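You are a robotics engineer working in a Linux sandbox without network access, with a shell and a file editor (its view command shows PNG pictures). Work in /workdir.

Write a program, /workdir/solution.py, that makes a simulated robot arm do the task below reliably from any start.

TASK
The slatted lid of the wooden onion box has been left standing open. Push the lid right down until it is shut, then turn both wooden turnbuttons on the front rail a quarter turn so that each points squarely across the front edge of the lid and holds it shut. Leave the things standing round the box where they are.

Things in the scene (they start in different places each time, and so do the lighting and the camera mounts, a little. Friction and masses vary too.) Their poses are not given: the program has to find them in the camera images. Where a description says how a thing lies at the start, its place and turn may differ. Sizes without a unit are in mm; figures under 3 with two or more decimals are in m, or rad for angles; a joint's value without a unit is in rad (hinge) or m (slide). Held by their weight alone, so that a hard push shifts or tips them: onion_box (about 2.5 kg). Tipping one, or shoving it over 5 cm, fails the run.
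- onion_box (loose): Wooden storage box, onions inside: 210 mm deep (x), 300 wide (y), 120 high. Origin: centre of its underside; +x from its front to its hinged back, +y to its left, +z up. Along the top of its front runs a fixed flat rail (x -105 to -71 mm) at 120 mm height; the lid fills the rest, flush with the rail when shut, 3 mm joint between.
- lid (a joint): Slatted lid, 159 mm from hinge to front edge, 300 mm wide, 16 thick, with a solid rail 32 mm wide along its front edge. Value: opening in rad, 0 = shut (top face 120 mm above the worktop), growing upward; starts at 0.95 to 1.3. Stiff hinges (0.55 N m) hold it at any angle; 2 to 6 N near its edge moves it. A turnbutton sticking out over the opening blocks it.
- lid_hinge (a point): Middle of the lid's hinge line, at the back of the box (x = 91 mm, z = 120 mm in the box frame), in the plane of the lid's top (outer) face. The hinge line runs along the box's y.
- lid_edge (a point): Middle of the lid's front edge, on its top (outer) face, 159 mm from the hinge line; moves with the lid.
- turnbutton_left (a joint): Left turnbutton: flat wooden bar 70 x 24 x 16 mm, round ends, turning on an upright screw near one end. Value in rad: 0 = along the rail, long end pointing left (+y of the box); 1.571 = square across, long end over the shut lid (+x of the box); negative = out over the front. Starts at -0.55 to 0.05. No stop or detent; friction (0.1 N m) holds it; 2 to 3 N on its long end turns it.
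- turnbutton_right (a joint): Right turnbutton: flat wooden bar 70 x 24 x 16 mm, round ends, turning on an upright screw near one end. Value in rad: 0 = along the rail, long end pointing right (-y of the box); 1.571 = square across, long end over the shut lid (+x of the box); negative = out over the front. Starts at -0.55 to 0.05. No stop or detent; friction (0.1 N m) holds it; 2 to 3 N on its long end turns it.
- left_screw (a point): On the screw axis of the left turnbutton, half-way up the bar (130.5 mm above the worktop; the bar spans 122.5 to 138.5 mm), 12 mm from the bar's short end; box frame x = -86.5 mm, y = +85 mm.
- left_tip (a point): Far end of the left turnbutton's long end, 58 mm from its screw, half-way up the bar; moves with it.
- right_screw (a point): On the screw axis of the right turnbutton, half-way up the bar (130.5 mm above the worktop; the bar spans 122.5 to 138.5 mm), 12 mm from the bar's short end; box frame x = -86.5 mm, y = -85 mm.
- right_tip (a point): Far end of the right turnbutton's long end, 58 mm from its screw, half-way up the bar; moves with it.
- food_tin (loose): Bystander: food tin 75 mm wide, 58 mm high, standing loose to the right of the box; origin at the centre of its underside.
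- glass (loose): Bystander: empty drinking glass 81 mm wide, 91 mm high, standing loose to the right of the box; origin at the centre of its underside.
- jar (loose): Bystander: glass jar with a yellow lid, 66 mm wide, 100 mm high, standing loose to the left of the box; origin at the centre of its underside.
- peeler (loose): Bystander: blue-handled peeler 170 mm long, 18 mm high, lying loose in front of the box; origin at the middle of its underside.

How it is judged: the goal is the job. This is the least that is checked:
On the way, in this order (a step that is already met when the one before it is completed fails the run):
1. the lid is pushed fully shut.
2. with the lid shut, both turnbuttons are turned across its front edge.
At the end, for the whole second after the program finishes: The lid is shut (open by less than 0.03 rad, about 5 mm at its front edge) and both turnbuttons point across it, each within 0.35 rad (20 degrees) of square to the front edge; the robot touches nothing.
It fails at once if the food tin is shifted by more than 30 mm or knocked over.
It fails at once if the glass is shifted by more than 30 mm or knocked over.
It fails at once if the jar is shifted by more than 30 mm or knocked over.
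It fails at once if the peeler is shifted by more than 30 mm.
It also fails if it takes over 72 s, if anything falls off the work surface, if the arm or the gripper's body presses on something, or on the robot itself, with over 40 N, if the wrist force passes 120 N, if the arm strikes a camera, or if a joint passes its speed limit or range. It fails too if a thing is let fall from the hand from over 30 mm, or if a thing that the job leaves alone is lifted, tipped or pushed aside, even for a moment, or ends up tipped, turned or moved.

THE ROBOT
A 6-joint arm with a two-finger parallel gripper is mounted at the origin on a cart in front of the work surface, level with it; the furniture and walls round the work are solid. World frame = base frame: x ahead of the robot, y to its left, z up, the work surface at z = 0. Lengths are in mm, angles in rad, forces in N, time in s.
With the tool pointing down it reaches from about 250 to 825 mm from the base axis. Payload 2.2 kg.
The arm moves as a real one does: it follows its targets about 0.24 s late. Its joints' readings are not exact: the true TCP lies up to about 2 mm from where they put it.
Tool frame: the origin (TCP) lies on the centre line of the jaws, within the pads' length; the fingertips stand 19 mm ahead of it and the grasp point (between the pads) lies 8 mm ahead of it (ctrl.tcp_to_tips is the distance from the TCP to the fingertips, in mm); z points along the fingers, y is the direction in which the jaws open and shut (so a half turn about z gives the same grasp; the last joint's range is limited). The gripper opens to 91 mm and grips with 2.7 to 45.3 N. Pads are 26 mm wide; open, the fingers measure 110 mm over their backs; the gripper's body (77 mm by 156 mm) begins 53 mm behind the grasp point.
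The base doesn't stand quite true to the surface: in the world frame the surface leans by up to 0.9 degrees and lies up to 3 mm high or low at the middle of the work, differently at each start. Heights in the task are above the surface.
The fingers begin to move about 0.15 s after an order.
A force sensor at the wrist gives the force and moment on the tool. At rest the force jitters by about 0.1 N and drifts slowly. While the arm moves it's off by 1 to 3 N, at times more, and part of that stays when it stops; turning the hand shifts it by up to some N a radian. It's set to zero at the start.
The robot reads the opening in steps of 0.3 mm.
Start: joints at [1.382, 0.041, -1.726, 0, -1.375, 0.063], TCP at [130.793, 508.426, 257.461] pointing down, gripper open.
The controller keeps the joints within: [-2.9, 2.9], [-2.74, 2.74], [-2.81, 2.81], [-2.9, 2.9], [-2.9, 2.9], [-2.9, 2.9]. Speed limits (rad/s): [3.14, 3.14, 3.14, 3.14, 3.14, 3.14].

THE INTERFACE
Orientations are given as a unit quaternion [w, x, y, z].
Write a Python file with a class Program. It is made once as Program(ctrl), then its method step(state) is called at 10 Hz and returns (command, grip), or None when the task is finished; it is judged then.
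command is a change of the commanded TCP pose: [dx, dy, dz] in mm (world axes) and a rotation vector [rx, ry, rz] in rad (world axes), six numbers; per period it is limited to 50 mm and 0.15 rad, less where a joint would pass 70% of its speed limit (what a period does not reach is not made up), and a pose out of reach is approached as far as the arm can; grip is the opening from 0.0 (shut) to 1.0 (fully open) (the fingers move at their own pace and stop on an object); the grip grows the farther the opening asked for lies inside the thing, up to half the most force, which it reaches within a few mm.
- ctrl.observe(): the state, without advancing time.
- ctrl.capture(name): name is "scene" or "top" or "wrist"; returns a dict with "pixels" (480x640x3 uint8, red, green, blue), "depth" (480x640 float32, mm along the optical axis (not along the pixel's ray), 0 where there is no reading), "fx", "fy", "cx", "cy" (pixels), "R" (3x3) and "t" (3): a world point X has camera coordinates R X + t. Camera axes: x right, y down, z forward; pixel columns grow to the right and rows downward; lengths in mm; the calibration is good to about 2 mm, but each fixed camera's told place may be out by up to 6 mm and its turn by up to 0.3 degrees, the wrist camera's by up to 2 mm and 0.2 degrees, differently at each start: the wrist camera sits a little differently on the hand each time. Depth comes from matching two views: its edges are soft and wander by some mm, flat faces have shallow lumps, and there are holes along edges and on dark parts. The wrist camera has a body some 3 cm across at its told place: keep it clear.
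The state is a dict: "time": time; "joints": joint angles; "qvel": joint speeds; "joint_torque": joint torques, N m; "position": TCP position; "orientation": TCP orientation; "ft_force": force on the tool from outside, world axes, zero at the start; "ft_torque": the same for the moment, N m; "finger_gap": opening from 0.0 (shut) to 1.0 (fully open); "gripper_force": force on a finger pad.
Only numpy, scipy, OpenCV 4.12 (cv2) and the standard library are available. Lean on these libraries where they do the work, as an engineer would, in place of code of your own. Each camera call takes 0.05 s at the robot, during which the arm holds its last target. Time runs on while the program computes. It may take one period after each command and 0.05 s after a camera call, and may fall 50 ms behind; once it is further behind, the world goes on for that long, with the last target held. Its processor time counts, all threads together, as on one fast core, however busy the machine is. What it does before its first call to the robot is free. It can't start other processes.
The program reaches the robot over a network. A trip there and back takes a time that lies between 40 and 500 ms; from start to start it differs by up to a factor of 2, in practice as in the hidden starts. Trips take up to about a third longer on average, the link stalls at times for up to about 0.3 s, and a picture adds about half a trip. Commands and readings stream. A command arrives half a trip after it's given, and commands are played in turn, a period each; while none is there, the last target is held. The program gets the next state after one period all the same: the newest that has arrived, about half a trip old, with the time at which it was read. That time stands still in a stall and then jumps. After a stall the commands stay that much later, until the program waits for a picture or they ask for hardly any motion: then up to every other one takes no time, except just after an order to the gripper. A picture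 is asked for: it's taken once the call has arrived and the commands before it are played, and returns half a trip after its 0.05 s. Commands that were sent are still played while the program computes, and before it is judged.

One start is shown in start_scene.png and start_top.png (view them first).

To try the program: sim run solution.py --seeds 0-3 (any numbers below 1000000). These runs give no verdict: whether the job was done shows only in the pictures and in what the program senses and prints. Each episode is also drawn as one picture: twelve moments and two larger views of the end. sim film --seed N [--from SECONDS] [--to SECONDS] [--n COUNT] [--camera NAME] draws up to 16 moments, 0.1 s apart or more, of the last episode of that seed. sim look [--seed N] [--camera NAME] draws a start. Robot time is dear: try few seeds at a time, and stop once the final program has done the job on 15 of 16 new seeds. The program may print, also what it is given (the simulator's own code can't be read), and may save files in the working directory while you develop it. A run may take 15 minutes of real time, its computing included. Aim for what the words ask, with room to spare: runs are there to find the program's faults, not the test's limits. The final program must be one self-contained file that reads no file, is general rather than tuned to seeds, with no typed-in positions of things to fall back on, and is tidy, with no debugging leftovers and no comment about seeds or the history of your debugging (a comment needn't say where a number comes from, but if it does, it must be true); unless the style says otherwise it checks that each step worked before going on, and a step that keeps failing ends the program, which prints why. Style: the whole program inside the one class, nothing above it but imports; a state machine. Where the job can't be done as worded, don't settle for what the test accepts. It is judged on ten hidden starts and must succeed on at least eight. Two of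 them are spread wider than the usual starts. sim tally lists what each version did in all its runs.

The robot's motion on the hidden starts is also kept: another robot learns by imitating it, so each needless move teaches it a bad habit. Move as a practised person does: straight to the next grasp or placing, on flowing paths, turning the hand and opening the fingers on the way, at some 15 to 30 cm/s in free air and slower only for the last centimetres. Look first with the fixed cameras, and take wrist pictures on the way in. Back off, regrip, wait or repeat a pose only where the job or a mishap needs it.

View /workdir/start_scene.png

View /workdir/start_top.png

```bash
cd /workdir; ls -la; sim --help; sim run --help; sim look --help; sim film --help; nproc; python3 -c "import scipy, matplotlib; print(scipy.__version__)"
```

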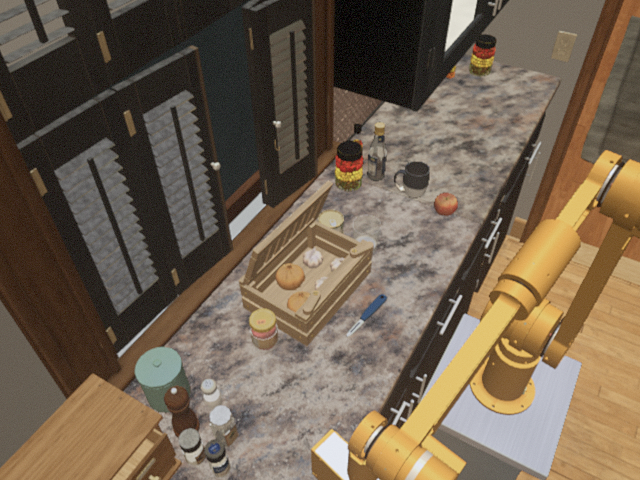

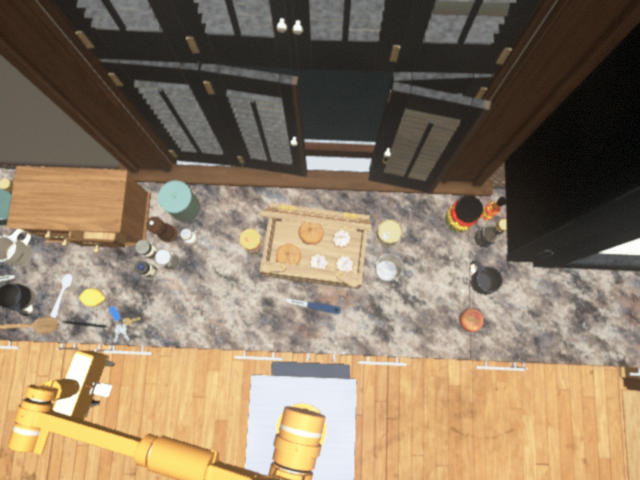

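```text
total 1024
drwxr-xr-x  3 agent agent   4096 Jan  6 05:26 .
drwxr-xr-x 23 root  root    4096 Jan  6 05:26 ..
drwxr-xr-x  2 agent agent   4096 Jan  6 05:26 pics
-rw-r--r--  1 agent agent 575839 Jan  1  1970 start_scene.png
-rw-r--r--  1 agent agent 455911 Jan  1  1970 start_top.png
usage: sim [-h] {run,look,film,tally} ...

positional arguments:
  {run,look,film,tally}

options:
  -h, --help            show this help message and exit
usage: sim run [-h] [--seeds SEEDS] [--film] program

positional arguments:
  program

options:
  -h, --help     show this help message and exit
  --seeds SEEDS
  --film
usage: sim look [-h] [--seed SEED] [--camera CAMERA]

options:
  -h, --help       show this help message and exit
  --seed SEED
  --camera CAMERA
usage: sim film [-h] [--seed SEED] [--from START] [--to STOP] [--n N]
                [--camera CAMERA]

options:
  -h, --help       show this help message and exit
  --seed SEED
  --from START
  --to STOP
  --n N
  --camera CAMERA
4
Traceback (most recent call last):
  File "<string>", line 1, in <module>
    import scipy, matplotlib; print(scipy.__version__)
    ^^^^^^^^^^^^^^^^^^^^^^^^
ModuleNotFoundError: No module named 'matplotlib'
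```

```bash
cd /workdir; mkdir -p data; cat > grab.py <<'E'
import numpy as np, pickle, os, time
class Program:
    def __init__(s, ctrl):
        s.c=ctrl
        print([a for a in dir(ctrl) if not a.startswith('_')], ctrl.tcp_to_tips)
    def step(s, st):
        d={n:s.c.capture(n) for n in ("scene","top","wrist")}
        d['st']=st
        print(st, s.c.observe()['time'])
        for n in ("scene","top","wrist"):
            c=d[n]; print(n,c['fx'],c['fy'],c['cx'],c['cy'],-np.array(c['R']).T@c['t'],c['R'])
        pickle.dump(d,open('data/g_%d.pkl'%(time.time()*1000),'wb'))
        return None
E
sim run grab.py --seeds 0-5; ls data pics
```

```text
seed 0: ran (1.81 s)
  peaks (forces smoothed over 0.04 s; joint_speed as a share of its limit): {'wrist_N': 0.01, 'joint_speed': 0.0}
  printed:
    ['MotionError', 'capture', 'observe', 'tcp_to_tips'] 19.0
    {'time': 0.0, 'joints': array([ 1.38159919e+00,  4.16310394e-02, -1.72705151e+00,  1.35266231e-04,
           -1.37459019e+00,  6.25951488e-02]), 'qvel': array([ 1.47179052e-03, -8.83609169e-04, -3.06711781e-03, -9.07538036e-04,
           -2.05991277e-03, -5.61754103e-05]), 'joint_torque': array([-6.37116467e-03, -1.99616685e+01,  1.72127590e+01, -4.72611155e-01,
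           -3.28960864e-02,  3.91070321e-03]), 'position': array([130.68993776, 508.08204533, 256.64157377]), 'orientation': array([ 5.05464457e-04,  7.90305286e-01,  6.12712694e-01, -6.74224911e-04]), 'ft_force': array([0., 0., 0.]), 'ft_torque': array([-5.61362173e-05, -7.89854512e-04,  4.77791209e-04]), 'gripper_force': 0.0, 'finger_gap': 1.0001423565484013} 0.475
    scene 561.176994661914 561.176994661914 315.2074417254599 241.98751973484988 [  38.34317211  790.17990459 1167.72110942] [[-0.8919616  -0.45162521 -0.02095638]
     [-0.31073234  0.64604851 -0.69718486]
     [ 0.32840509 -0.61535031 -0.71658502]]
    top 522.2882063199712 522.2882063199712 324.65260735462937 238.95336451176385 [ 269.24375522  -46.41837713 1611.93506133] [[ 0.00259107 -0.9999778  -0.00613878]
     [-0.98388395 -0.00145172 -0.17880233]
     [ 0.17878945  0.00650314 -0.98386587]]
    wrist 456.84386080282167 456.84386080282167 316.5847518991526 245.19524155294562 [170.72362498 571.01888618 387.51786815] [[ 9.68349947e-01 -2.49596259e-01  2.95962596e-04]
     [-2.40832722e-01 -9.34037590e-01  2.63767663e-01]
     [-6.55589818e-02 -2.55490680e-01 -9.64586198e-01]]
seed 1: ran (1.83 s)
  peaks (forces smoothed over 0.04 s; joint_speed as a share of its limit): {'wrist_N': 0.02, 'joint_speed': 0.0}
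  printed:
    ['MotionError', 'capture', 'observe', 'tcp_to_tips'] 19.0
    {'time': 0.0, 'joints': array([ 1.38161465e+00,  4.16248945e-02, -1.72705859e+00,  1.38312494e-04,
           -1.37459636e+00,  6.26013894e-02]), 'qvel': array([-0.00059727,  0.00068758, -0.00226046, -0.00022542,  0.00296184,
            0.00252983]), 'joint_torque': array([-1.67500137e-01, -1.96954506e+01,  1.27832888e+01, -4.89703523e-01,
           -2.22979966e-03,  9.06247964e-03]), 'position': array([130.68040687, 508.07977896, 256.64106988]), 'orientation': array([ 5.06697951e-04,  7.90302642e-01,  6.12716098e-01, -6.77871396e-04]), 'ft_force': array([0., 0., 0.]), 'ft_torque': array([0.00915486, 0.00610289, 0.00344965]), 'gripper_force': 0.0, 'finger_gap': 1.0001423565484013} 0.4917
    scene 561.176994661914 561.176994661914 315.2074417254599 241.98751973484988 [  68.65668113  819.23916562 1165.36722294] [[-0.86947021 -0.49393063  0.0073538 ]
     [-0.35823121  0.62020737 -0.69786333]
     [ 0.34013519 -0.60940574 -0.7161932 ]]
    top 522.2882063199712 522.2882063199712 324.65260735462937 238.95336451176385 [ 288.54924719  -42.33235979 1607.474638  ] [[-0.01904446 -0.99981157  0.0037595 ]
     [-0.98925607  0.01829801 -0.14504345]
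     [ 0.14494733 -0.00648139 -0.98941814]]
    wrist 456.84386080282167 456.84386080282167 316.5847518991526 245.19524155294562 [170.7122075  571.01902311 387.51916876] [[ 9.68353012e-01 -2.49584375e-01  2.90877513e-04]
     [-2.40819763e-01 -9.34040113e-01  2.63770560e-01]
     [-6.55613191e-02 -2.55493066e-01 -9.64585407e-01]]
seed 2: ran (1.83 s)
  peaks (forces smoothed over 0.04 s; joint_speed as a share of its limit): {'wrist_N': 0.03, 'joint_speed': 0.0}
  printed:
    ['MotionError', 'capture', 'observe', 'tcp_to_tips'] 19.0
    {'time': 0.0, 'joints': array([ 1.38160104e+00,  4.16348684e-02, -1.72705235e+00,  1.33457478e-04,
           -1.37459040e+00,  6.26028054e-02]), 'qvel': array([-0.00091922, -0.0013024 ,  0.00225378,  0.00093648,  0.00153294,
           -0.00210485]), 'joint_torque': array([ 3.36137177e-02, -2.00457094e+01,  1.27184995e+01, -4.68329141e-01,
           -3.33763193e-02, -7.22320206e-03]), 'position': array([130.68942444, 508.08186481, 256.63922066]), 'orientation': array([ 5.07744334e-04,  7.90306954e-01,  6.12710539e-01, -6.75465466e-04]), 'ft_force': array([0., 0., 0.]), 'ft_torque': array([-0.00014054,  0.00133   ,  0.00100295]), 'gripper_force': 0.0, 'finger_gap': 1.0001423565484013} 0.4917
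    scene 561.176994661914 561.176994661914 315.2074417254599 241.98751973484988 [  30.28472482  787.42364274 1173.35445092] [[-0.8735301  -0.48673259 -0.006046  ]
     [-0.34639216  0.63029418 -0.69479617]
     [ 0.3419907  -0.60483108 -0.71918129]]
    top 522.2882063199712 522.2882063199712 324.65260735462937 238.95336451176385 [ 250.5626744   -68.16991063 1632.09647764] [[-0.0289988  -0.99941205 -0.01829284]
     [-0.98363878  0.03178682 -0.17732553]
     [ 0.17780274  0.01285132 -0.98398223]]
    wrist 456.84386080282167 456.84386080282167 316.5847518991526 245.19524155294562 [170.71937438 571.02027053 387.5161958 ] [[ 9.68349277e-01 -2.49598858e-01  2.97345319e-04]
     [-2.40835637e-01 -9.34037067e-01  2.63766853e-01]
     [-6.55581736e-02 -2.55490052e-01 -9.64586419e-01]]
seed 3: ran (1.85 s)
  peaks (forces smoothed over 0.04 s; joint_speed as a share of its limit): {'wrist_N': 0.02, 'joint_speed': 0.0}
  printed:
    ['MotionError', 'capture', 'observe', 'tcp_to_tips'] 19.0
    {'time': 0.0, 'joints': array([ 1.38158454e+00,  4.16320517e-02, -1.72705581e+00,  1.27075633e-04,
           -1.37458723e+00,  6.25998542e-02]), 'qvel': array([-0.00138211,  0.00157894,  0.00031225,  0.00156929, -0.00156405,
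           -0.00129852]), 'joint_torque': array([ 2.02426597e-01, -1.99712491e+01,  1.72162549e+01, -4.35073963e-01,
           -2.21797822e-02, -1.28316839e-03]), 'position': array([130.69946437, 508.07898222, 256.63921008]), 'orientation': array([ 5.09250977e-04,  7.90310724e-01,  6.12705679e-01, -6.72454100e-04]), 'ft_force': array([0., 0., 0.]), 'ft_torque': array([-0.00720712,  0.00112883,  0.00549417]), 'gripper_force': 0.0, 'finger_gap': 1.0001423565484013} 0.5083
    scene 561.176994661914 561.176994661914 315.2074417254599 241.98751973484988 [  25.54056014  806.23248886 1164.82841472] [[-0.86572939 -0.50051144  0.00095467]
     [-0.35576624  0.61402126 -0.70456248]
     [ 0.35205539 -0.61030008 -0.70964132]]
    top 522.2882063199712 522.2882063199712 324.65260735462937 238.95336451176385 [ 245.91843949  -58.62219643 1622.12167428] [[-0.01225033 -0.99988761 -0.00864289]
     [-0.98391355  0.01359433 -0.17812723]
     [ 0.17822471  0.00632173 -0.98396951]]
    wrist 456.84386080282167 456.84386080282167 316.5847518991526 245.19524155294562 [170.7327109  571.01655234 387.5182734 ] [[ 9.68346114e-01 -2.49611121e-01  3.03424519e-04]
     [-2.40848960e-01 -9.34033388e-01  2.63767717e-01]
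     [-6.55559469e-02 -2.55491523e-01 -9.64586180e-01]]
seed 4: ran (1.9 s)
  peaks (forces smoothed over 0.04 s; joint_speed as a share of its limit): {'wrist_N': 0.02, 'joint_speed': 0.0}
  printed:
    ['MotionError', 'capture', 'observe', 'tcp_to_tips'] 19.0
    {'time': 0.0, 'joints': array([ 1.38161104e+00,  4.16296919e-02, -1.72705831e+00,  1.39699179e-04,
           -1.37459658e+00,  6.25999614e-02]), 'qvel': array([ 4.36414995e-05,  9.46075537e-04, -2.35199902e-04, -7.71420974e-04,
            2.28417082e-05,  4.09430314e-04]), 'joint_torque': array([-1.19711433e-01, -1.37554071e+01,  1.27809739e+01, -4.80895648e-01,
           -1.63697026e-02, -5.59312183e-03]), 'position': array([130.68187735, 508.07944929, 256.63864291]), 'orientation': array([ 5.07752016e-04,  7.90303392e-01,  6.12715128e-01, -6.80099964e-04]), 'ft_force': array([0., 0., 0.]), 'ft_torque': array([ 0.00127849, -0.00239119,  0.01118962]), 'gripper_force': 0.0, 'finger_gap': 1.0001423565484013} 0.55
    scene 561.176994661914 561.176994661914 315.2074417254599 241.98751973484988 [  59.33532906  825.87235183 1186.69343602] [[-0.87463067 -0.48451622  0.01628596]
     [-0.3564385   0.61993335 -0.69902377]
     [ 0.32859215 -0.61719257 -0.71491295]]
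    top 522.2882063199712 522.2882063199712 324.65260735462937 238.95336451176385 [ 284.61075534  -40.21162396 1606.23628499] [[-0.03198235 -0.99947915  0.00430703]
     [-0.9844126   0.03075402 -0.17316472]
     [ 0.17294207 -0.00977811 -0.98488346]]
    wrist 456.84386080282167 456.84386080282167 316.5847518991526 245.19524155294562 [170.71504294 571.01871908 387.5163829 ] [[ 9.68352174e-01 -2.49587624e-01  2.93038613e-04]
     [-2.40823094e-01 -9.34037780e-01  2.63775780e-01]
     [-6.55614611e-02 -2.55498421e-01 -9.64583979e-01]]
seed 5: ran (2.01 s)
  peaks (forces smoothed over 0.04 s; joint_speed as a share of its limit): {'wrist_N': 0.02, 'joint_speed': 0.0}
  printed:
    ['MotionError', 'capture', 'observe', 'tcp_to_tips'] 19.0
    {'time': 0.0, 'joints': array([ 1.38160247e+00,  4.16392151e-02, -1.72705290e+00,  1.31366294e-04,
           -1.37458581e+00,  6.25971279e-02]), 'qvel': array([ 0.00059124,  0.00311192, -0.00139292, -0.00261807, -0.00015948,
           -0.00036192]), 'joint_torque': array([-7.54254562e-03, -1.40743256e+01,  1.26976004e+01, -4.65373719e-01,
           -4.82685369e-02,  4.53432272e-03]), 'position': array([130.68947879, 508.08305541, 256.63675334]), 'orientation': array([ 5.08614677e-04,  7.90304652e-01,  6.12713508e-01, -6.74904908e-04]), 'ft_force': array([0., 0., 0.]), 'ft_torque': array([-0.01076878, -0.0037875 , -0.00091873]), 'gripper_force': 0.0, 'finger_gap': 1.0001423565484013} 0.6667
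    scene 561.176994661914 561.176994661914 315.2074417254599 241.98751973484988 [  43.37358315  812.90793951 1170.83907615] [[-0.87047607 -0.49203005 -0.01333605]
     [-0.33772072  0.61675121 -0.71102929]
     [ 0.3580728  -0.61443012 -0.70303591]]
    top 522.2882063199712 522.2882063199712 324.65260735462937 238.95336451176385 [ 244.3302939   -65.92598592 1631.70024272] [[-0.02005507 -0.99971928 -0.01261551]
     [-0.9822082   0.02205718 -0.18649539]
     [ 0.1867213   0.00865088 -0.98237484]]
    wrist 456.84386080282167 456.84386080282167 316.5847518991526 245.19524155294562 [170.71891664 571.02169354 387.51291331] [[ 9.68350046e-01 -2.49595877e-01  2.95779831e-04]
     [-2.40832044e-01 -9.34036673e-01  2.63771531e-01]
     [-6.55600175e-02 -2.55494408e-01 -9.64585140e-01]]
6 run
data:
g_1799213345434.pkl
g_1799213345504.pkl
g_1799213345512.pkl
g_1799213345550.pkl
g_1799213350123.pkl
g_1799213350256.pkl

pics:
```

```bash
cd /workdir; cat > viz.py <<'E'
import numpy as np, pickle, glob, cv2
def cloud(c):
    d=c['depth']; v,u=np.mgrid[:480,:640]
    P=np.stack([(u-c['cx'])/c['fx']*d,(v-c['cy'])/c['fy']*d,d],-1)
    return (P-c['t'])@np.array(c['R']), d>0
def ortho(P,col,ax,lo,hi,s=1,order=None):
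    W=int((hi[0]-lo[0])*s);H=int((hi[1]-lo[1])*s)
    im=np.zeros((H,W,3),np.uint8)
    i=np.argsort(order) if order is not None else np.arange(len(P))
    u=((P[i,ax[0]]-lo[0])*s).astype(int); v=((hi[1]-P[i,ax[1]])*s).astype(int)
    m=(u>=0)&(u<W-1)&(v>=0)&(v<H-1)
    for a in (0,1):
      for b in (0,1): im[v[m]+a,u[m]+b]=col[i][m]
    return im
def jet(z,a,b): return cv2.applyColorMap(np.clip((z-a)/(b-a)*255,0,255).astype(np.uint8).reshape(-1,1),cv2.COLORMAP_TURBO).reshape(z.shape+(3,))
if __name__=='__main__':
  rows=[];rows2=[]
  for f in sorted(glob.glob('data/g_*'))[:3]:
    d=pickle.load(open(f,'rb')); r=[]
    for n,(x,y) in (('top',(200,160)),('scene',(200,170))):
        P,ok=cloud(d[n]); z=jet(P[...,2],-10,300); z[~ok]=0
        for im in (d[n]['pixels'][...,::-1],z): r.append(cv2.resize(im[y:y+190,x:x+230],None,fx=2,fy=2,interpolation=cv2.INTER_NEAREST))
    rows.append(np.hstack(r))
    Ps=[];C=[]
    for n in ('top','scene'):
        P,ok=cloud(d[n]); Ps.append(P[ok]); C.append(d[n]['pixels'][ok][:,::-1])
    P=np.vstack(Ps);C=np.vstack(C); m=(P[:,2]<700)
    a=ortho(P[m],jet(P[m,2],0,700),(1,0),(-600,200),(600,1000),.7,P[m,2])
    m=abs(P[:,1])<250
    b=ortho(P[m],C[m],(0,2),(200,-50),(1100,750),.7)
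    rows2.append(np.hstack([a,b]))
  cv2.imwrite('v.png',np.vstack(rows)); cv2.imwrite('v2.png',np.vstack(rows2))
E
python3 viz.py
```

View /workdir/v.png

View /workdir/v2.png

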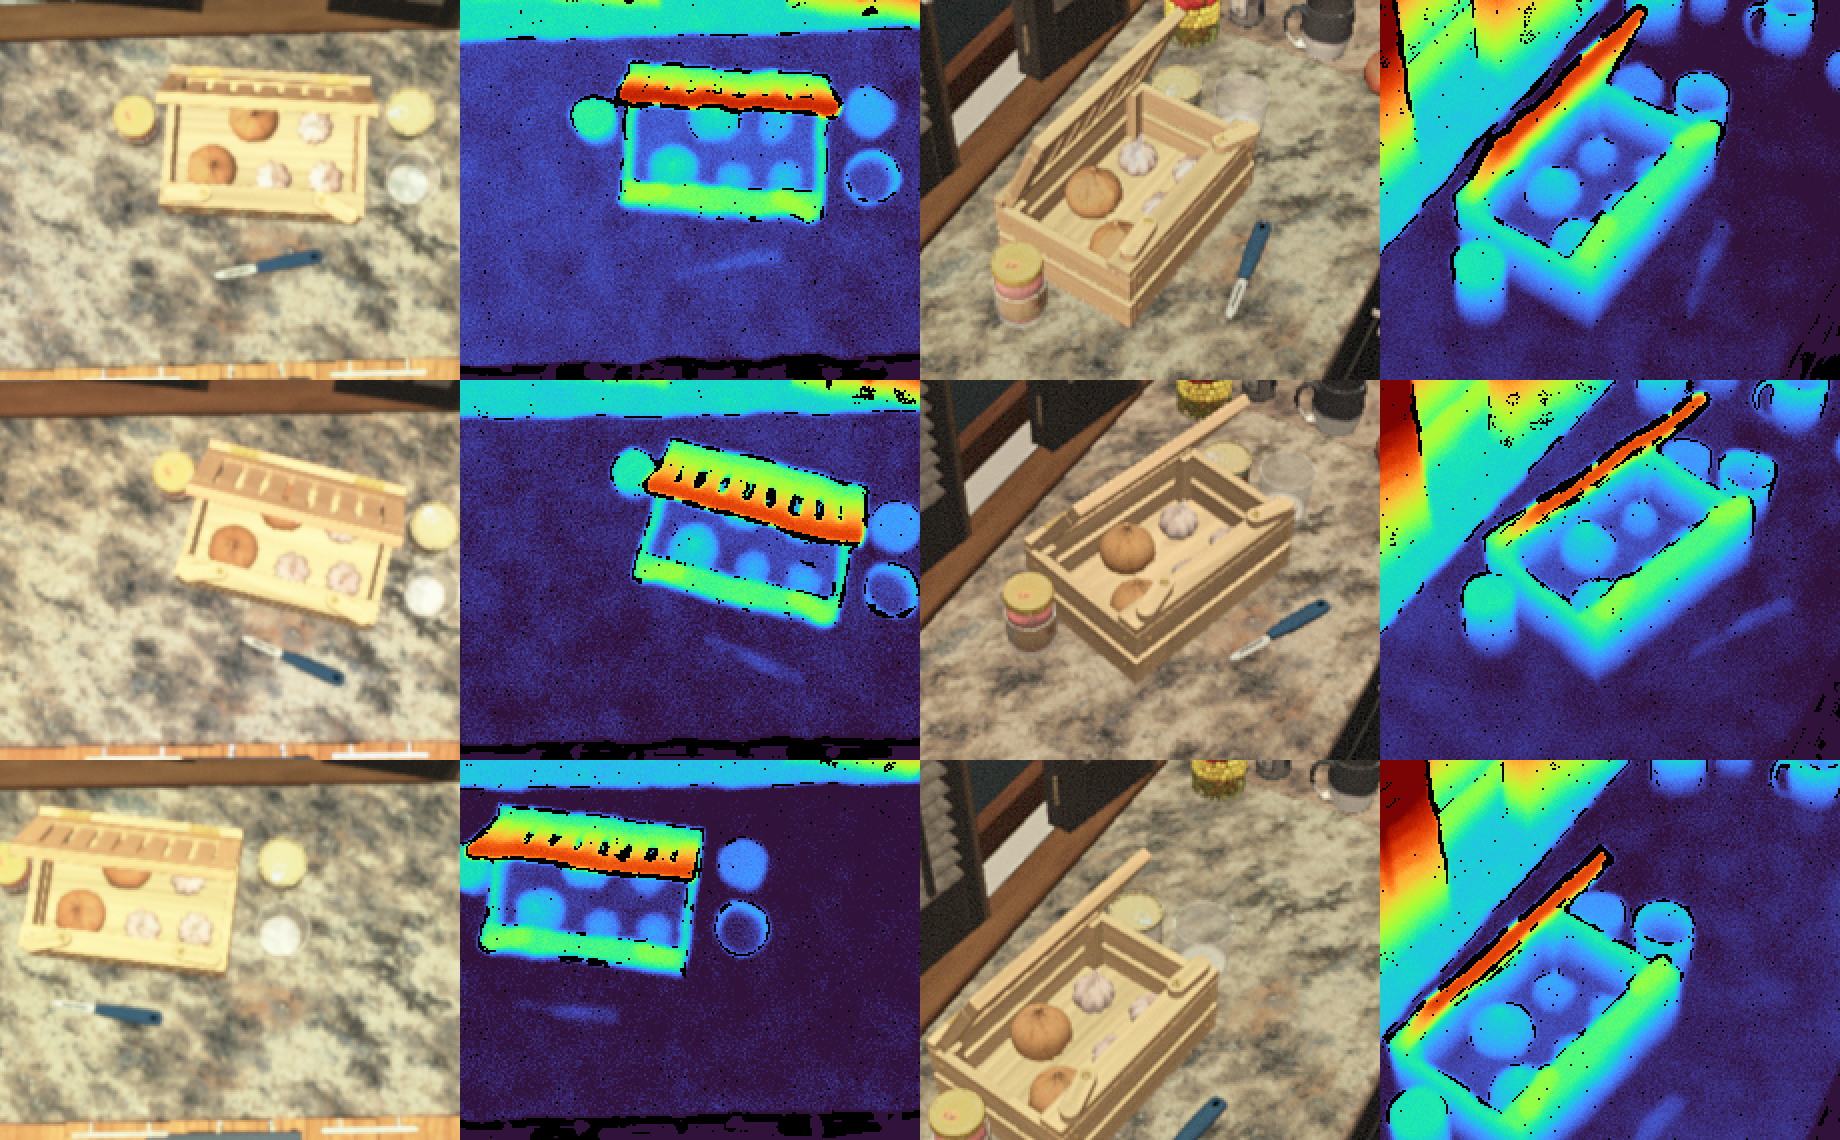

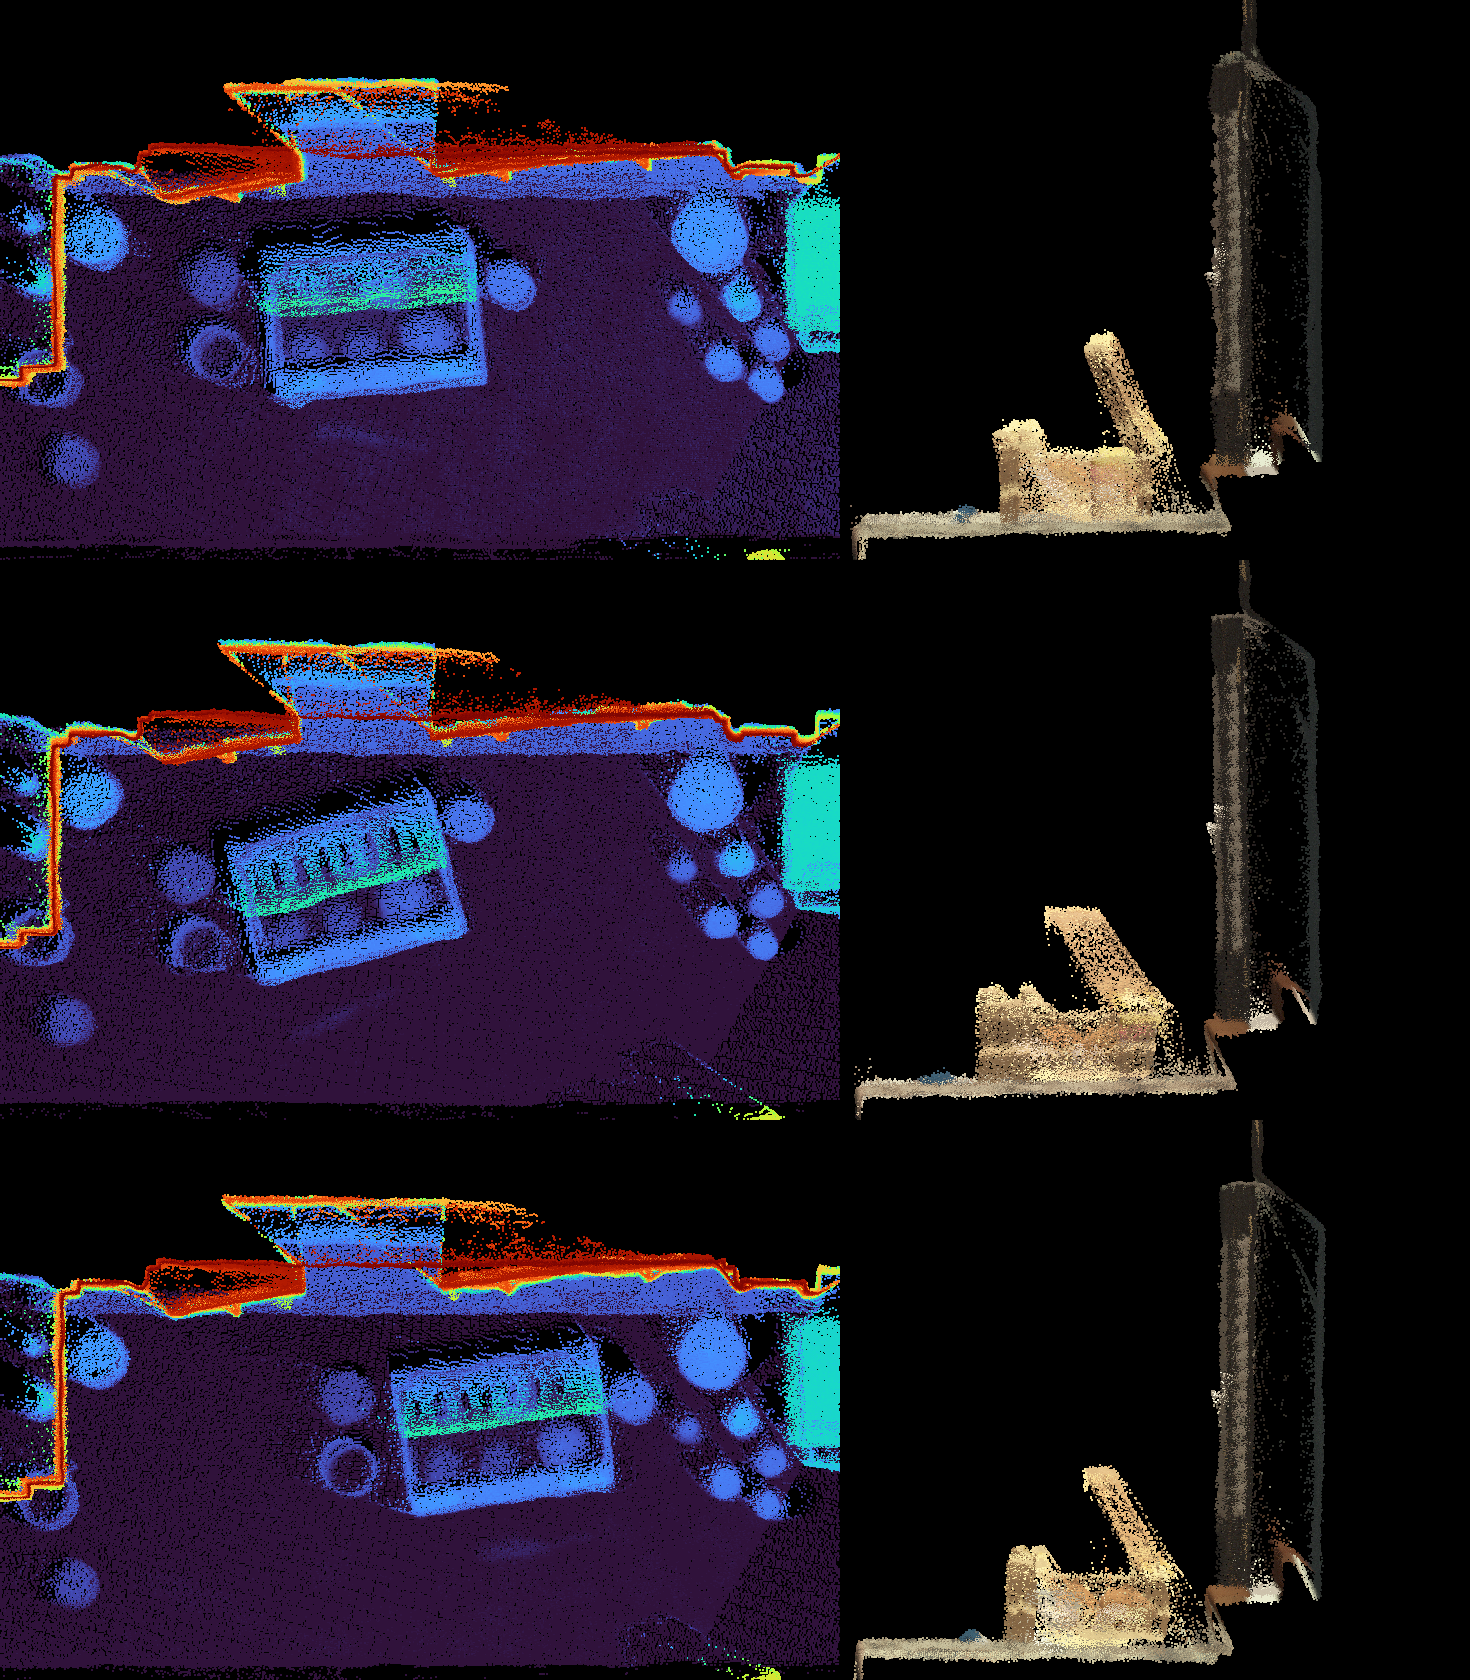

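```bash
cd /workdir; cat > v3.py <<'E'
from viz import *
from scipy.spatial.transform import Rotation as Ro
d=pickle.load(open(sorted(glob.glob('data/g_*'))[0],'rb'))
c=d['wrist'];z=jet(c['depth'],50,500);z[c['depth']==0]=0
cv2.imwrite('v.png',np.hstack([c['pixels'][...,::-1],z]))
P,ok=cloud(c);q=d['st']['orientation'];R=Ro.from_quat(q,scalar_first=True).as_matrix()
T=(P[ok]-d['st']['position'])@R; m=T[:,2]<40
print(m.sum(), T[m].min(0) if m.any() else 0,T[m].max(0) if m.any() else 0, c['depth'][ok].min())
print((-np.array(c['R']).T@c['t']-d['st']['position'])@R)
import scipy;print(scipy.__version__, np.__version__)
E
python3 v3.py; sim look --seed 7 --camera side
```

View /workdir/v.png

```text
55478 [-54.53753316 -98.48904911 -77.45791307] [ 22.46321109 134.09848143  39.92200451] 64.403
[  70.7063369    23.08165874 -130.99722661]
1.16.1 2.3.5
refused: cameras: scene, top, wrist
```

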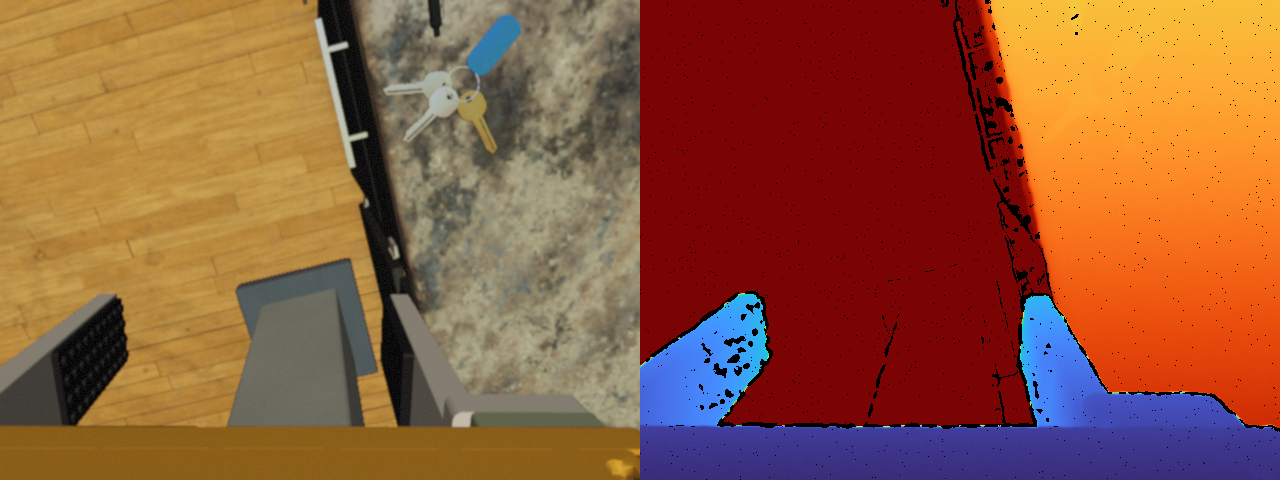

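```bash
cd /workdir; cat > probe.py <<'E'
import numpy as np, cv2, pickle, time
from scipy.spatial.transform import Rotation, Slerp
from scipy.optimize import least_squares
class Program:
    def __init__(self, ctrl):
        self.ctrl=ctrl; self.g=None
    @staticmethod
    def cloud(shot, stride=1):
        d=shot["depth"][::stride,::stride]
        v,u=np.nonzero(d>0); z=d[v,u]
        P=np.column_stack([(u*stride-shot["cx"])/shot["fx"]*z,(v*stride-shot["cy"])/shot["fy"]*z,z])
        return (P-shot["t"])@np.asarray(shot["R"])
    def coarse(self, shot):
        P=self.cloud(shot)
        P=P[(P[:,0]>200)&(P[:,0]<900)&(abs(P[:,1])<600)]
        F=P[abs(P[:,2])<30][::10]
        for tol in (15,8,5,4):
            c=np.linalg.lstsq(np.c_[F[:,:2],np.ones(len(F))],F[:,2],rcond=None)[0]
            F=F[abs(F[:,:2]@c[:2]+c[2]-F[:,2])<tol]
        h=P[:,2]-P[:,:2]@c[:2]-c[2]
        up=np.array([-c[0],-c[1],1]);up/=np.linalg.norm(up)
        H=P[(h>205)&(h<290)]
        ij=((H[:,:2]-[200,-600])/5).astype(int)
        g=np.zeros((141,241),np.uint8); g[ij[:,0],ij[:,1]]=1
        n,lab=cv2.connectedComponents(cv2.dilate(g,np.ones((2,2),np.uint8)))
        lab=lab[ij[:,0],ij[:,1]]
        best=None
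        for k in range(1,n):
            B=H[lab==k]
            if len(B)<150: continue
            m=B[:,:2].mean(0); ax=np.linalg.eigh(np.cov(B[:,:2].T))[1][:,1]; ax=ax*np.sign(ax[1])
            lo,hi=np.percentile((B[:,:2]-m)@ax,[1,99]); m=m+ax*(lo+hi)/2
            ex=np.array([ax[1],-ax[0]])
            x,y=(P[:,:2]-m)@ex,(P[:,:2]-m)@ax
            rail=(abs(y)<140)&(x<-60)&(x>-190)&(abs(h-125)<17)
            print(k,len(B),hi-lo,rail.sum(),m)
            if abs(hi-lo-300)<40 and rail.sum()>300:
                o=m+ex*(np.median(x[rail])+88)
                ex3=np.r_[ex,ex@c[:2]];ex3/=np.linalg.norm(ex3)
                best=np.r_[o,o@c[:2]+c[2]],np.column_stack([ex3,np.cross(up,ex3),up])
        return best
    def run(self):
        top=self.ctrl.capture('top'); o,R=self.coarse(top); print(o,np.arctan2(R[1,0],R[0,0]))
        p0=self.st['position'].copy(); r0=Rotation.from_quat(self.st['orientation'],scalar_first=True)
        r1=Rotation.from_matrix(R@np.array([[0,1,0],[1,0,0],[0,0,-1]]))
        p1=o+R@[-35,20,345]; N=32; rv=(r1*r0.inv()).as_rotvec()
        s=np.linspace(0,1,N+1); s=s*s*(3-2*s)
        for d in np.diff(s): yield np.r_[(p1-p0)*d,rv*d],1.0
        w=self.ctrl.capture('wrist'); print('t',self.st['time'],self.ctrl.observe()['time'])
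        for i in range(8):
            print(self.st['time'],self.st['position']-p1,self.st['ft_force']); yield np.zeros(6),1.0
        w2=self.ctrl.capture('wrist')
        pickle.dump(dict(top=top,w=w,w2=w2,o=o,R=R,st=self.st),open('data/p_%d.pkl'%(time.time()*1000),'wb'))
        for i in range(14):
            print(self.st['time'],self.st['finger_gap']); yield np.zeros(6),0.0
    def step(self, st):
        self.st=st
        if self.g is None: self.g=self.run()
        return next(self.g,None)
E
python3 - <<'E'
import probe,pickle,glob,numpy as np
for f in sorted(glob.glob('data/g_*')):
    o,R=probe.Program(None).coarse(pickle.load(open(f,'rb'))['top']); print('=>',o,np.arctan2(R[1,0],R[0,0]),R[:,2])
E
```

```text
4 1731 172.04255043838694 867 [622.86140243 560.85396901]
6 808 287.4715239462987 997 [580.96434377 -77.55628903]
11 812 200.83099626120406 204 [ 739.89902231 -268.38312137]
12 2242 539.0857450654954 655 [773.93396619 291.977817  ]
13 519 139.31083364390005 472 [ 762.35266739 -466.57298597]
14 918 207.89771090610787 135 [882.18551671 -83.75711706]
=> [549.03306063 -74.57091462   5.68253135] -0.09322272696624308 [-0.00661644 -0.01209696  0.99990494]
3 1005 290.43772300960165 954 [ 537.32052063 -110.69311725]
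5 1756 167.19474133221712 0 [616.06776316 558.92789681]
9 817 200.95939312283966 459 [ 733.10112058 -272.08677565]
10 532 141.79536113875417 414 [ 754.22412501 -472.73910622]
11 2111 537.0716675594088 624 [765.55910625 283.74795077]
14 1001 211.25270184413574 153 [875.62206095 -86.44286746]
=> [ 527.82008956 -108.02234845   -1.14430757] -0.27404772004538713 [-1.44697127e-02 -4.70738277e-04  9.99895197e-01]
3 1546 169.68860678126617 982 [620.56563252 565.69916974]
4 1011 294.1873494227212 1001 [577.57340548 118.49014855]
10 1347 367.06061343169296 159 [ 745.99054422 -350.9769802 ]
11 2262 536.2391845718712 924 [771.26005849 299.75793284]
14 1015 216.35748795009278 165 [881.10566539 -75.25414283]
=> [557.27400874 121.31876444  -9.83737771] -0.13845330336959488 [ 0.01104435 -0.00347337  0.99993298]
7 1784 169.2306419027184 0 [623.19426026 559.61564246]
8 718 288.3887300807816 1017 [574.35954381 -99.21439007]
13 837 197.28684521242712 198 [ 741.41550847 -268.89195691]
15 470 149.52464674957713 418 [ 759.36622223 -472.16484428]
16 2257 548.5507383056499 679 [774.80248182 292.90714755]
18 1072 210.23245667828292 166 [882.13220494 -89.14487264]
=> [ 533.50765991 -100.6506479     4.50356359] 0.035143213961362954 [-9.07255243e-04 -8.50706880e-03  9.99963403e-01]
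6 1043 290.23995646031307 1006 [512.86387156  22.90080053]
10 1734 174.71765359885006 875 [622.80322696 559.16654821]
13 747 201.0146324409352 33 [ 733.99054161 -272.73104098]
14 518 150.24470029700274 420 [ 755.37497593 -475.07339688]
15 2170 547.9395386829093 729 [771.12055221 294.89311336]
16 1078 212.72569911026818 135 [878.38320786 -87.51012355]
=> [5.04537868e+02 2.24197480e+01 2.65919896e-02] 0.05771296321670189 [-0.00102981 -0.01321328  0.99991217]
5 863 288.99690029309835 1063 [581.41416259 -91.0743254 ]
6 1658 171.88519880740458 979 [621.22962185 563.49224971]
10 1355 348.6231054249734 262 [ 742.75310551 -344.44616888]
12 2310 546.1379766865732 710 [770.50636594 296.51265392]
13 1042 212.5155236775123 163 [875.9117195 -79.3127268]
=> [547.77331112 -80.63976317  -3.06343387] -0.3007656206757329 [0.00896839 0.00145892 0.99995872]
```

```bash
cd /workdir; sim run probe.py --seeds 0-2 | grep -v '^    [0-9]* [0-9]* [0-9.]* [0-9]* \['; cat > v4.py <<'E'
from viz import *
rows=[]
for f in sorted(glob.glob('data/p_*')):
    d=pickle.load(open(f,'rb')); r=[d['w']['pixels'][...,::-1]]
    for k in ('w','w2'):
        P,ok=cloud(d[k]); B=(P-d['o'])@d['R']
        if k=='w':
            z=jet(B[...,2],90,160);z[~ok]=0; r.append(z)
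        B=B[ok]; B=B[B[:,2]<290]
        r.append(ortho(B,jet(B[:,2],90,160),(0,1),(-140,-170),(60,172.9),1.4,B[:,2]))
    rows.append(np.hstack(r))
cv2.imwrite('v.png',np.vstack(rows))
E
python3 v4.py
```

View /workdir/v.png

```text
seed 0: ran (7.37 s, 0.05 s of it while the program computed)
  peaks (forces smoothed over 0.04 s; joint_speed as a share of its limit): {'wrist_N': 0.55, 'joint_speed': 0.31}
  printed:
    [ 533.88553045 -101.93880125    4.47505528] 0.045051724835025474
    t 3.3833 3.6083
    3.3833 [-19.0789606   24.01611694  -4.64943405] [-0.72978723 -0.31168292 -0.72402623]
    3.7167 [-2.51104255  3.15015109  0.00918461] [-0.65322991 -0.05735159 -0.26787716]
    3.8083 [-1.28594152  1.82025847  0.33075437] [-0.42253469 -0.0575168  -0.43354744]
    3.9167 [-0.56622173  1.11922393  0.59368085] [-0.50660209  0.14146153 -0.45111895]
    4.0083 [-0.26243701  0.83776833  0.71587018] [-0.6459982   0.40836515 -0.1331175 ]
    4.1167 [-0.07482064  0.64411722  0.78214056] [-0.59507309  0.10997435 -0.10606837]
    4.2083 [0.00203604 0.53783171 0.80143483] [-0.60954534  0.25289063 -0.11450493]
    4.3083 [0.04923932 0.45830366 0.81039255] [-0.54186706  0.29068962 -0.31932145]
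    4.4083 1.0001423565484013
    4.6833 1.0001423565484013
    4.7833 1.0001423565484013
    4.8833 0.9585851949189663
    4.9917 0.8394546649145861
    5.0833 0.7286355672360929
    5.1917 0.595652650021901
    5.2833 0.4848335523434078
    5.3833 0.36293254489706533
    5.4833 0.2438020148926851
    5.5917 0.11081909767849323
    5.6917 0.016622864651773983
    5.7833 0.005540954883924661
    5.8833 0.005540954883924661
seed 1: ran (7.32 s)
  peaks (forces smoothed over 0.04 s; joint_speed as a share of its limit): {'wrist_N': 0.41, 'joint_speed': 0.19}
  printed:
    [557.01278157 120.60113588  -9.67673411] -0.1391159256053151
    t 3.3333 3.5417
    3.3333 [-16.7533305   13.73169077  -2.73787836] [-0.52090016  0.23365098 -0.80564007]
    3.65 [-2.11627598  2.17620214  0.18719025] [ 0.29441094  0.26413937 -0.74238288]
    3.7417 [-1.05832754  1.3283066   0.48353047] [ 0.43783302  0.47399099 -0.28581293]
    3.85 [-0.47610368  0.88214382  0.68561424] [ 0.14998854  0.72203469 -0.5870619 ]
    3.95 [-0.21749908  0.68529137  0.77809931] [-0.08079933  0.45821468 -0.52718558]
    4.05 [-0.08023628  0.56855124  0.81194547] [-0.09413781  0.68142343 -0.28284232]
    4.15 [0.00152691 0.48431475 0.82320707] [ 0.06899457  0.53627932 -0.31100344]
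    4.25 [0.05010593 0.42821657 0.82141812] [-0.03446634  0.4734495  -0.39294912]
    4.35 1.0001423565484013
    4.6333 1.0001423565484013
    4.7333 1.0001423565484013
    4.8333 0.9585851949189663
    4.9333 0.8477660972404731
    5.0333 0.7286355672360929
    5.125 0.6178164695575997
    5.2333 0.4848335523434078
    5.325 0.3740144546649146
    5.4333 0.2438020148926851
    5.5333 0.12190100744634255
    5.625 0.024934296977660978
    5.7333 0.005540954883924661
    5.8333 0.005540954883924661
seed 2: ran (7.29 s)
  peaks (forces smoothed over 0.04 s; joint_speed as a share of its limit): {'wrist_N': 0.56, 'joint_speed': 0.28}
  printed:
    [549.76916028 -74.7327673    6.00392633] -0.0896769901775457
    t 3.3167 3.5
    3.3167 [-16.7174103   19.25612959  -3.69828555] [ 0.66561088 -1.07625184  0.09417819]
    3.6 [-2.65437418  3.33548937 -0.04857538] [ 0.10031548 -0.27080563  0.4557388 ]
    3.7 [-1.26282744  1.82583018  0.33427608] [ 0.06951141 -0.41979225  0.18543795]
    3.8 [-0.59261633  1.16308141  0.5923199 ] [0.00228007 0.11637799 0.45032187]
    3.9 [-0.2589118   0.84408211  0.73247492] [-0.14651489  0.05269303  0.29700852]
    4.0 [-0.08845653  0.66181768  0.79025405] [0.00976439 0.17487828 0.23807368]
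    4.1 [-5.65828416e-04  5.43513217e-01  8.12222747e-01] [ 0.02812949 -0.1428491   0.14472679]
    4.1917 [0.04412633 0.46568496 0.81770582] [-0.05487978  0.02278394  0.31111967]
    4.2917 1.0001423565484013
    4.6 1.0001423565484013
    4.7 1.0001423565484013
    4.8 0.9585851949189663
    4.9 0.8477660972404731
    5.0 0.7286355672360929
    5.1 0.6067345597897504
    5.1917 0.49591546211125714
    5.3 0.36293254489706533
    5.4 0.2438020148926851
    5.5 0.12190100744634255
    5.6 0.022163819535698643
    5.7083 0.005540954883924661
    5.8 0.005540954883924661
seed 0 drawn, picture: /workdir/pics/film_9_0.png
seed 1 drawn, picture: /workdir/pics/film_9_1.png
seed 2 drawn, picture: /workdir/pics/film_9_2.png
3 run
```

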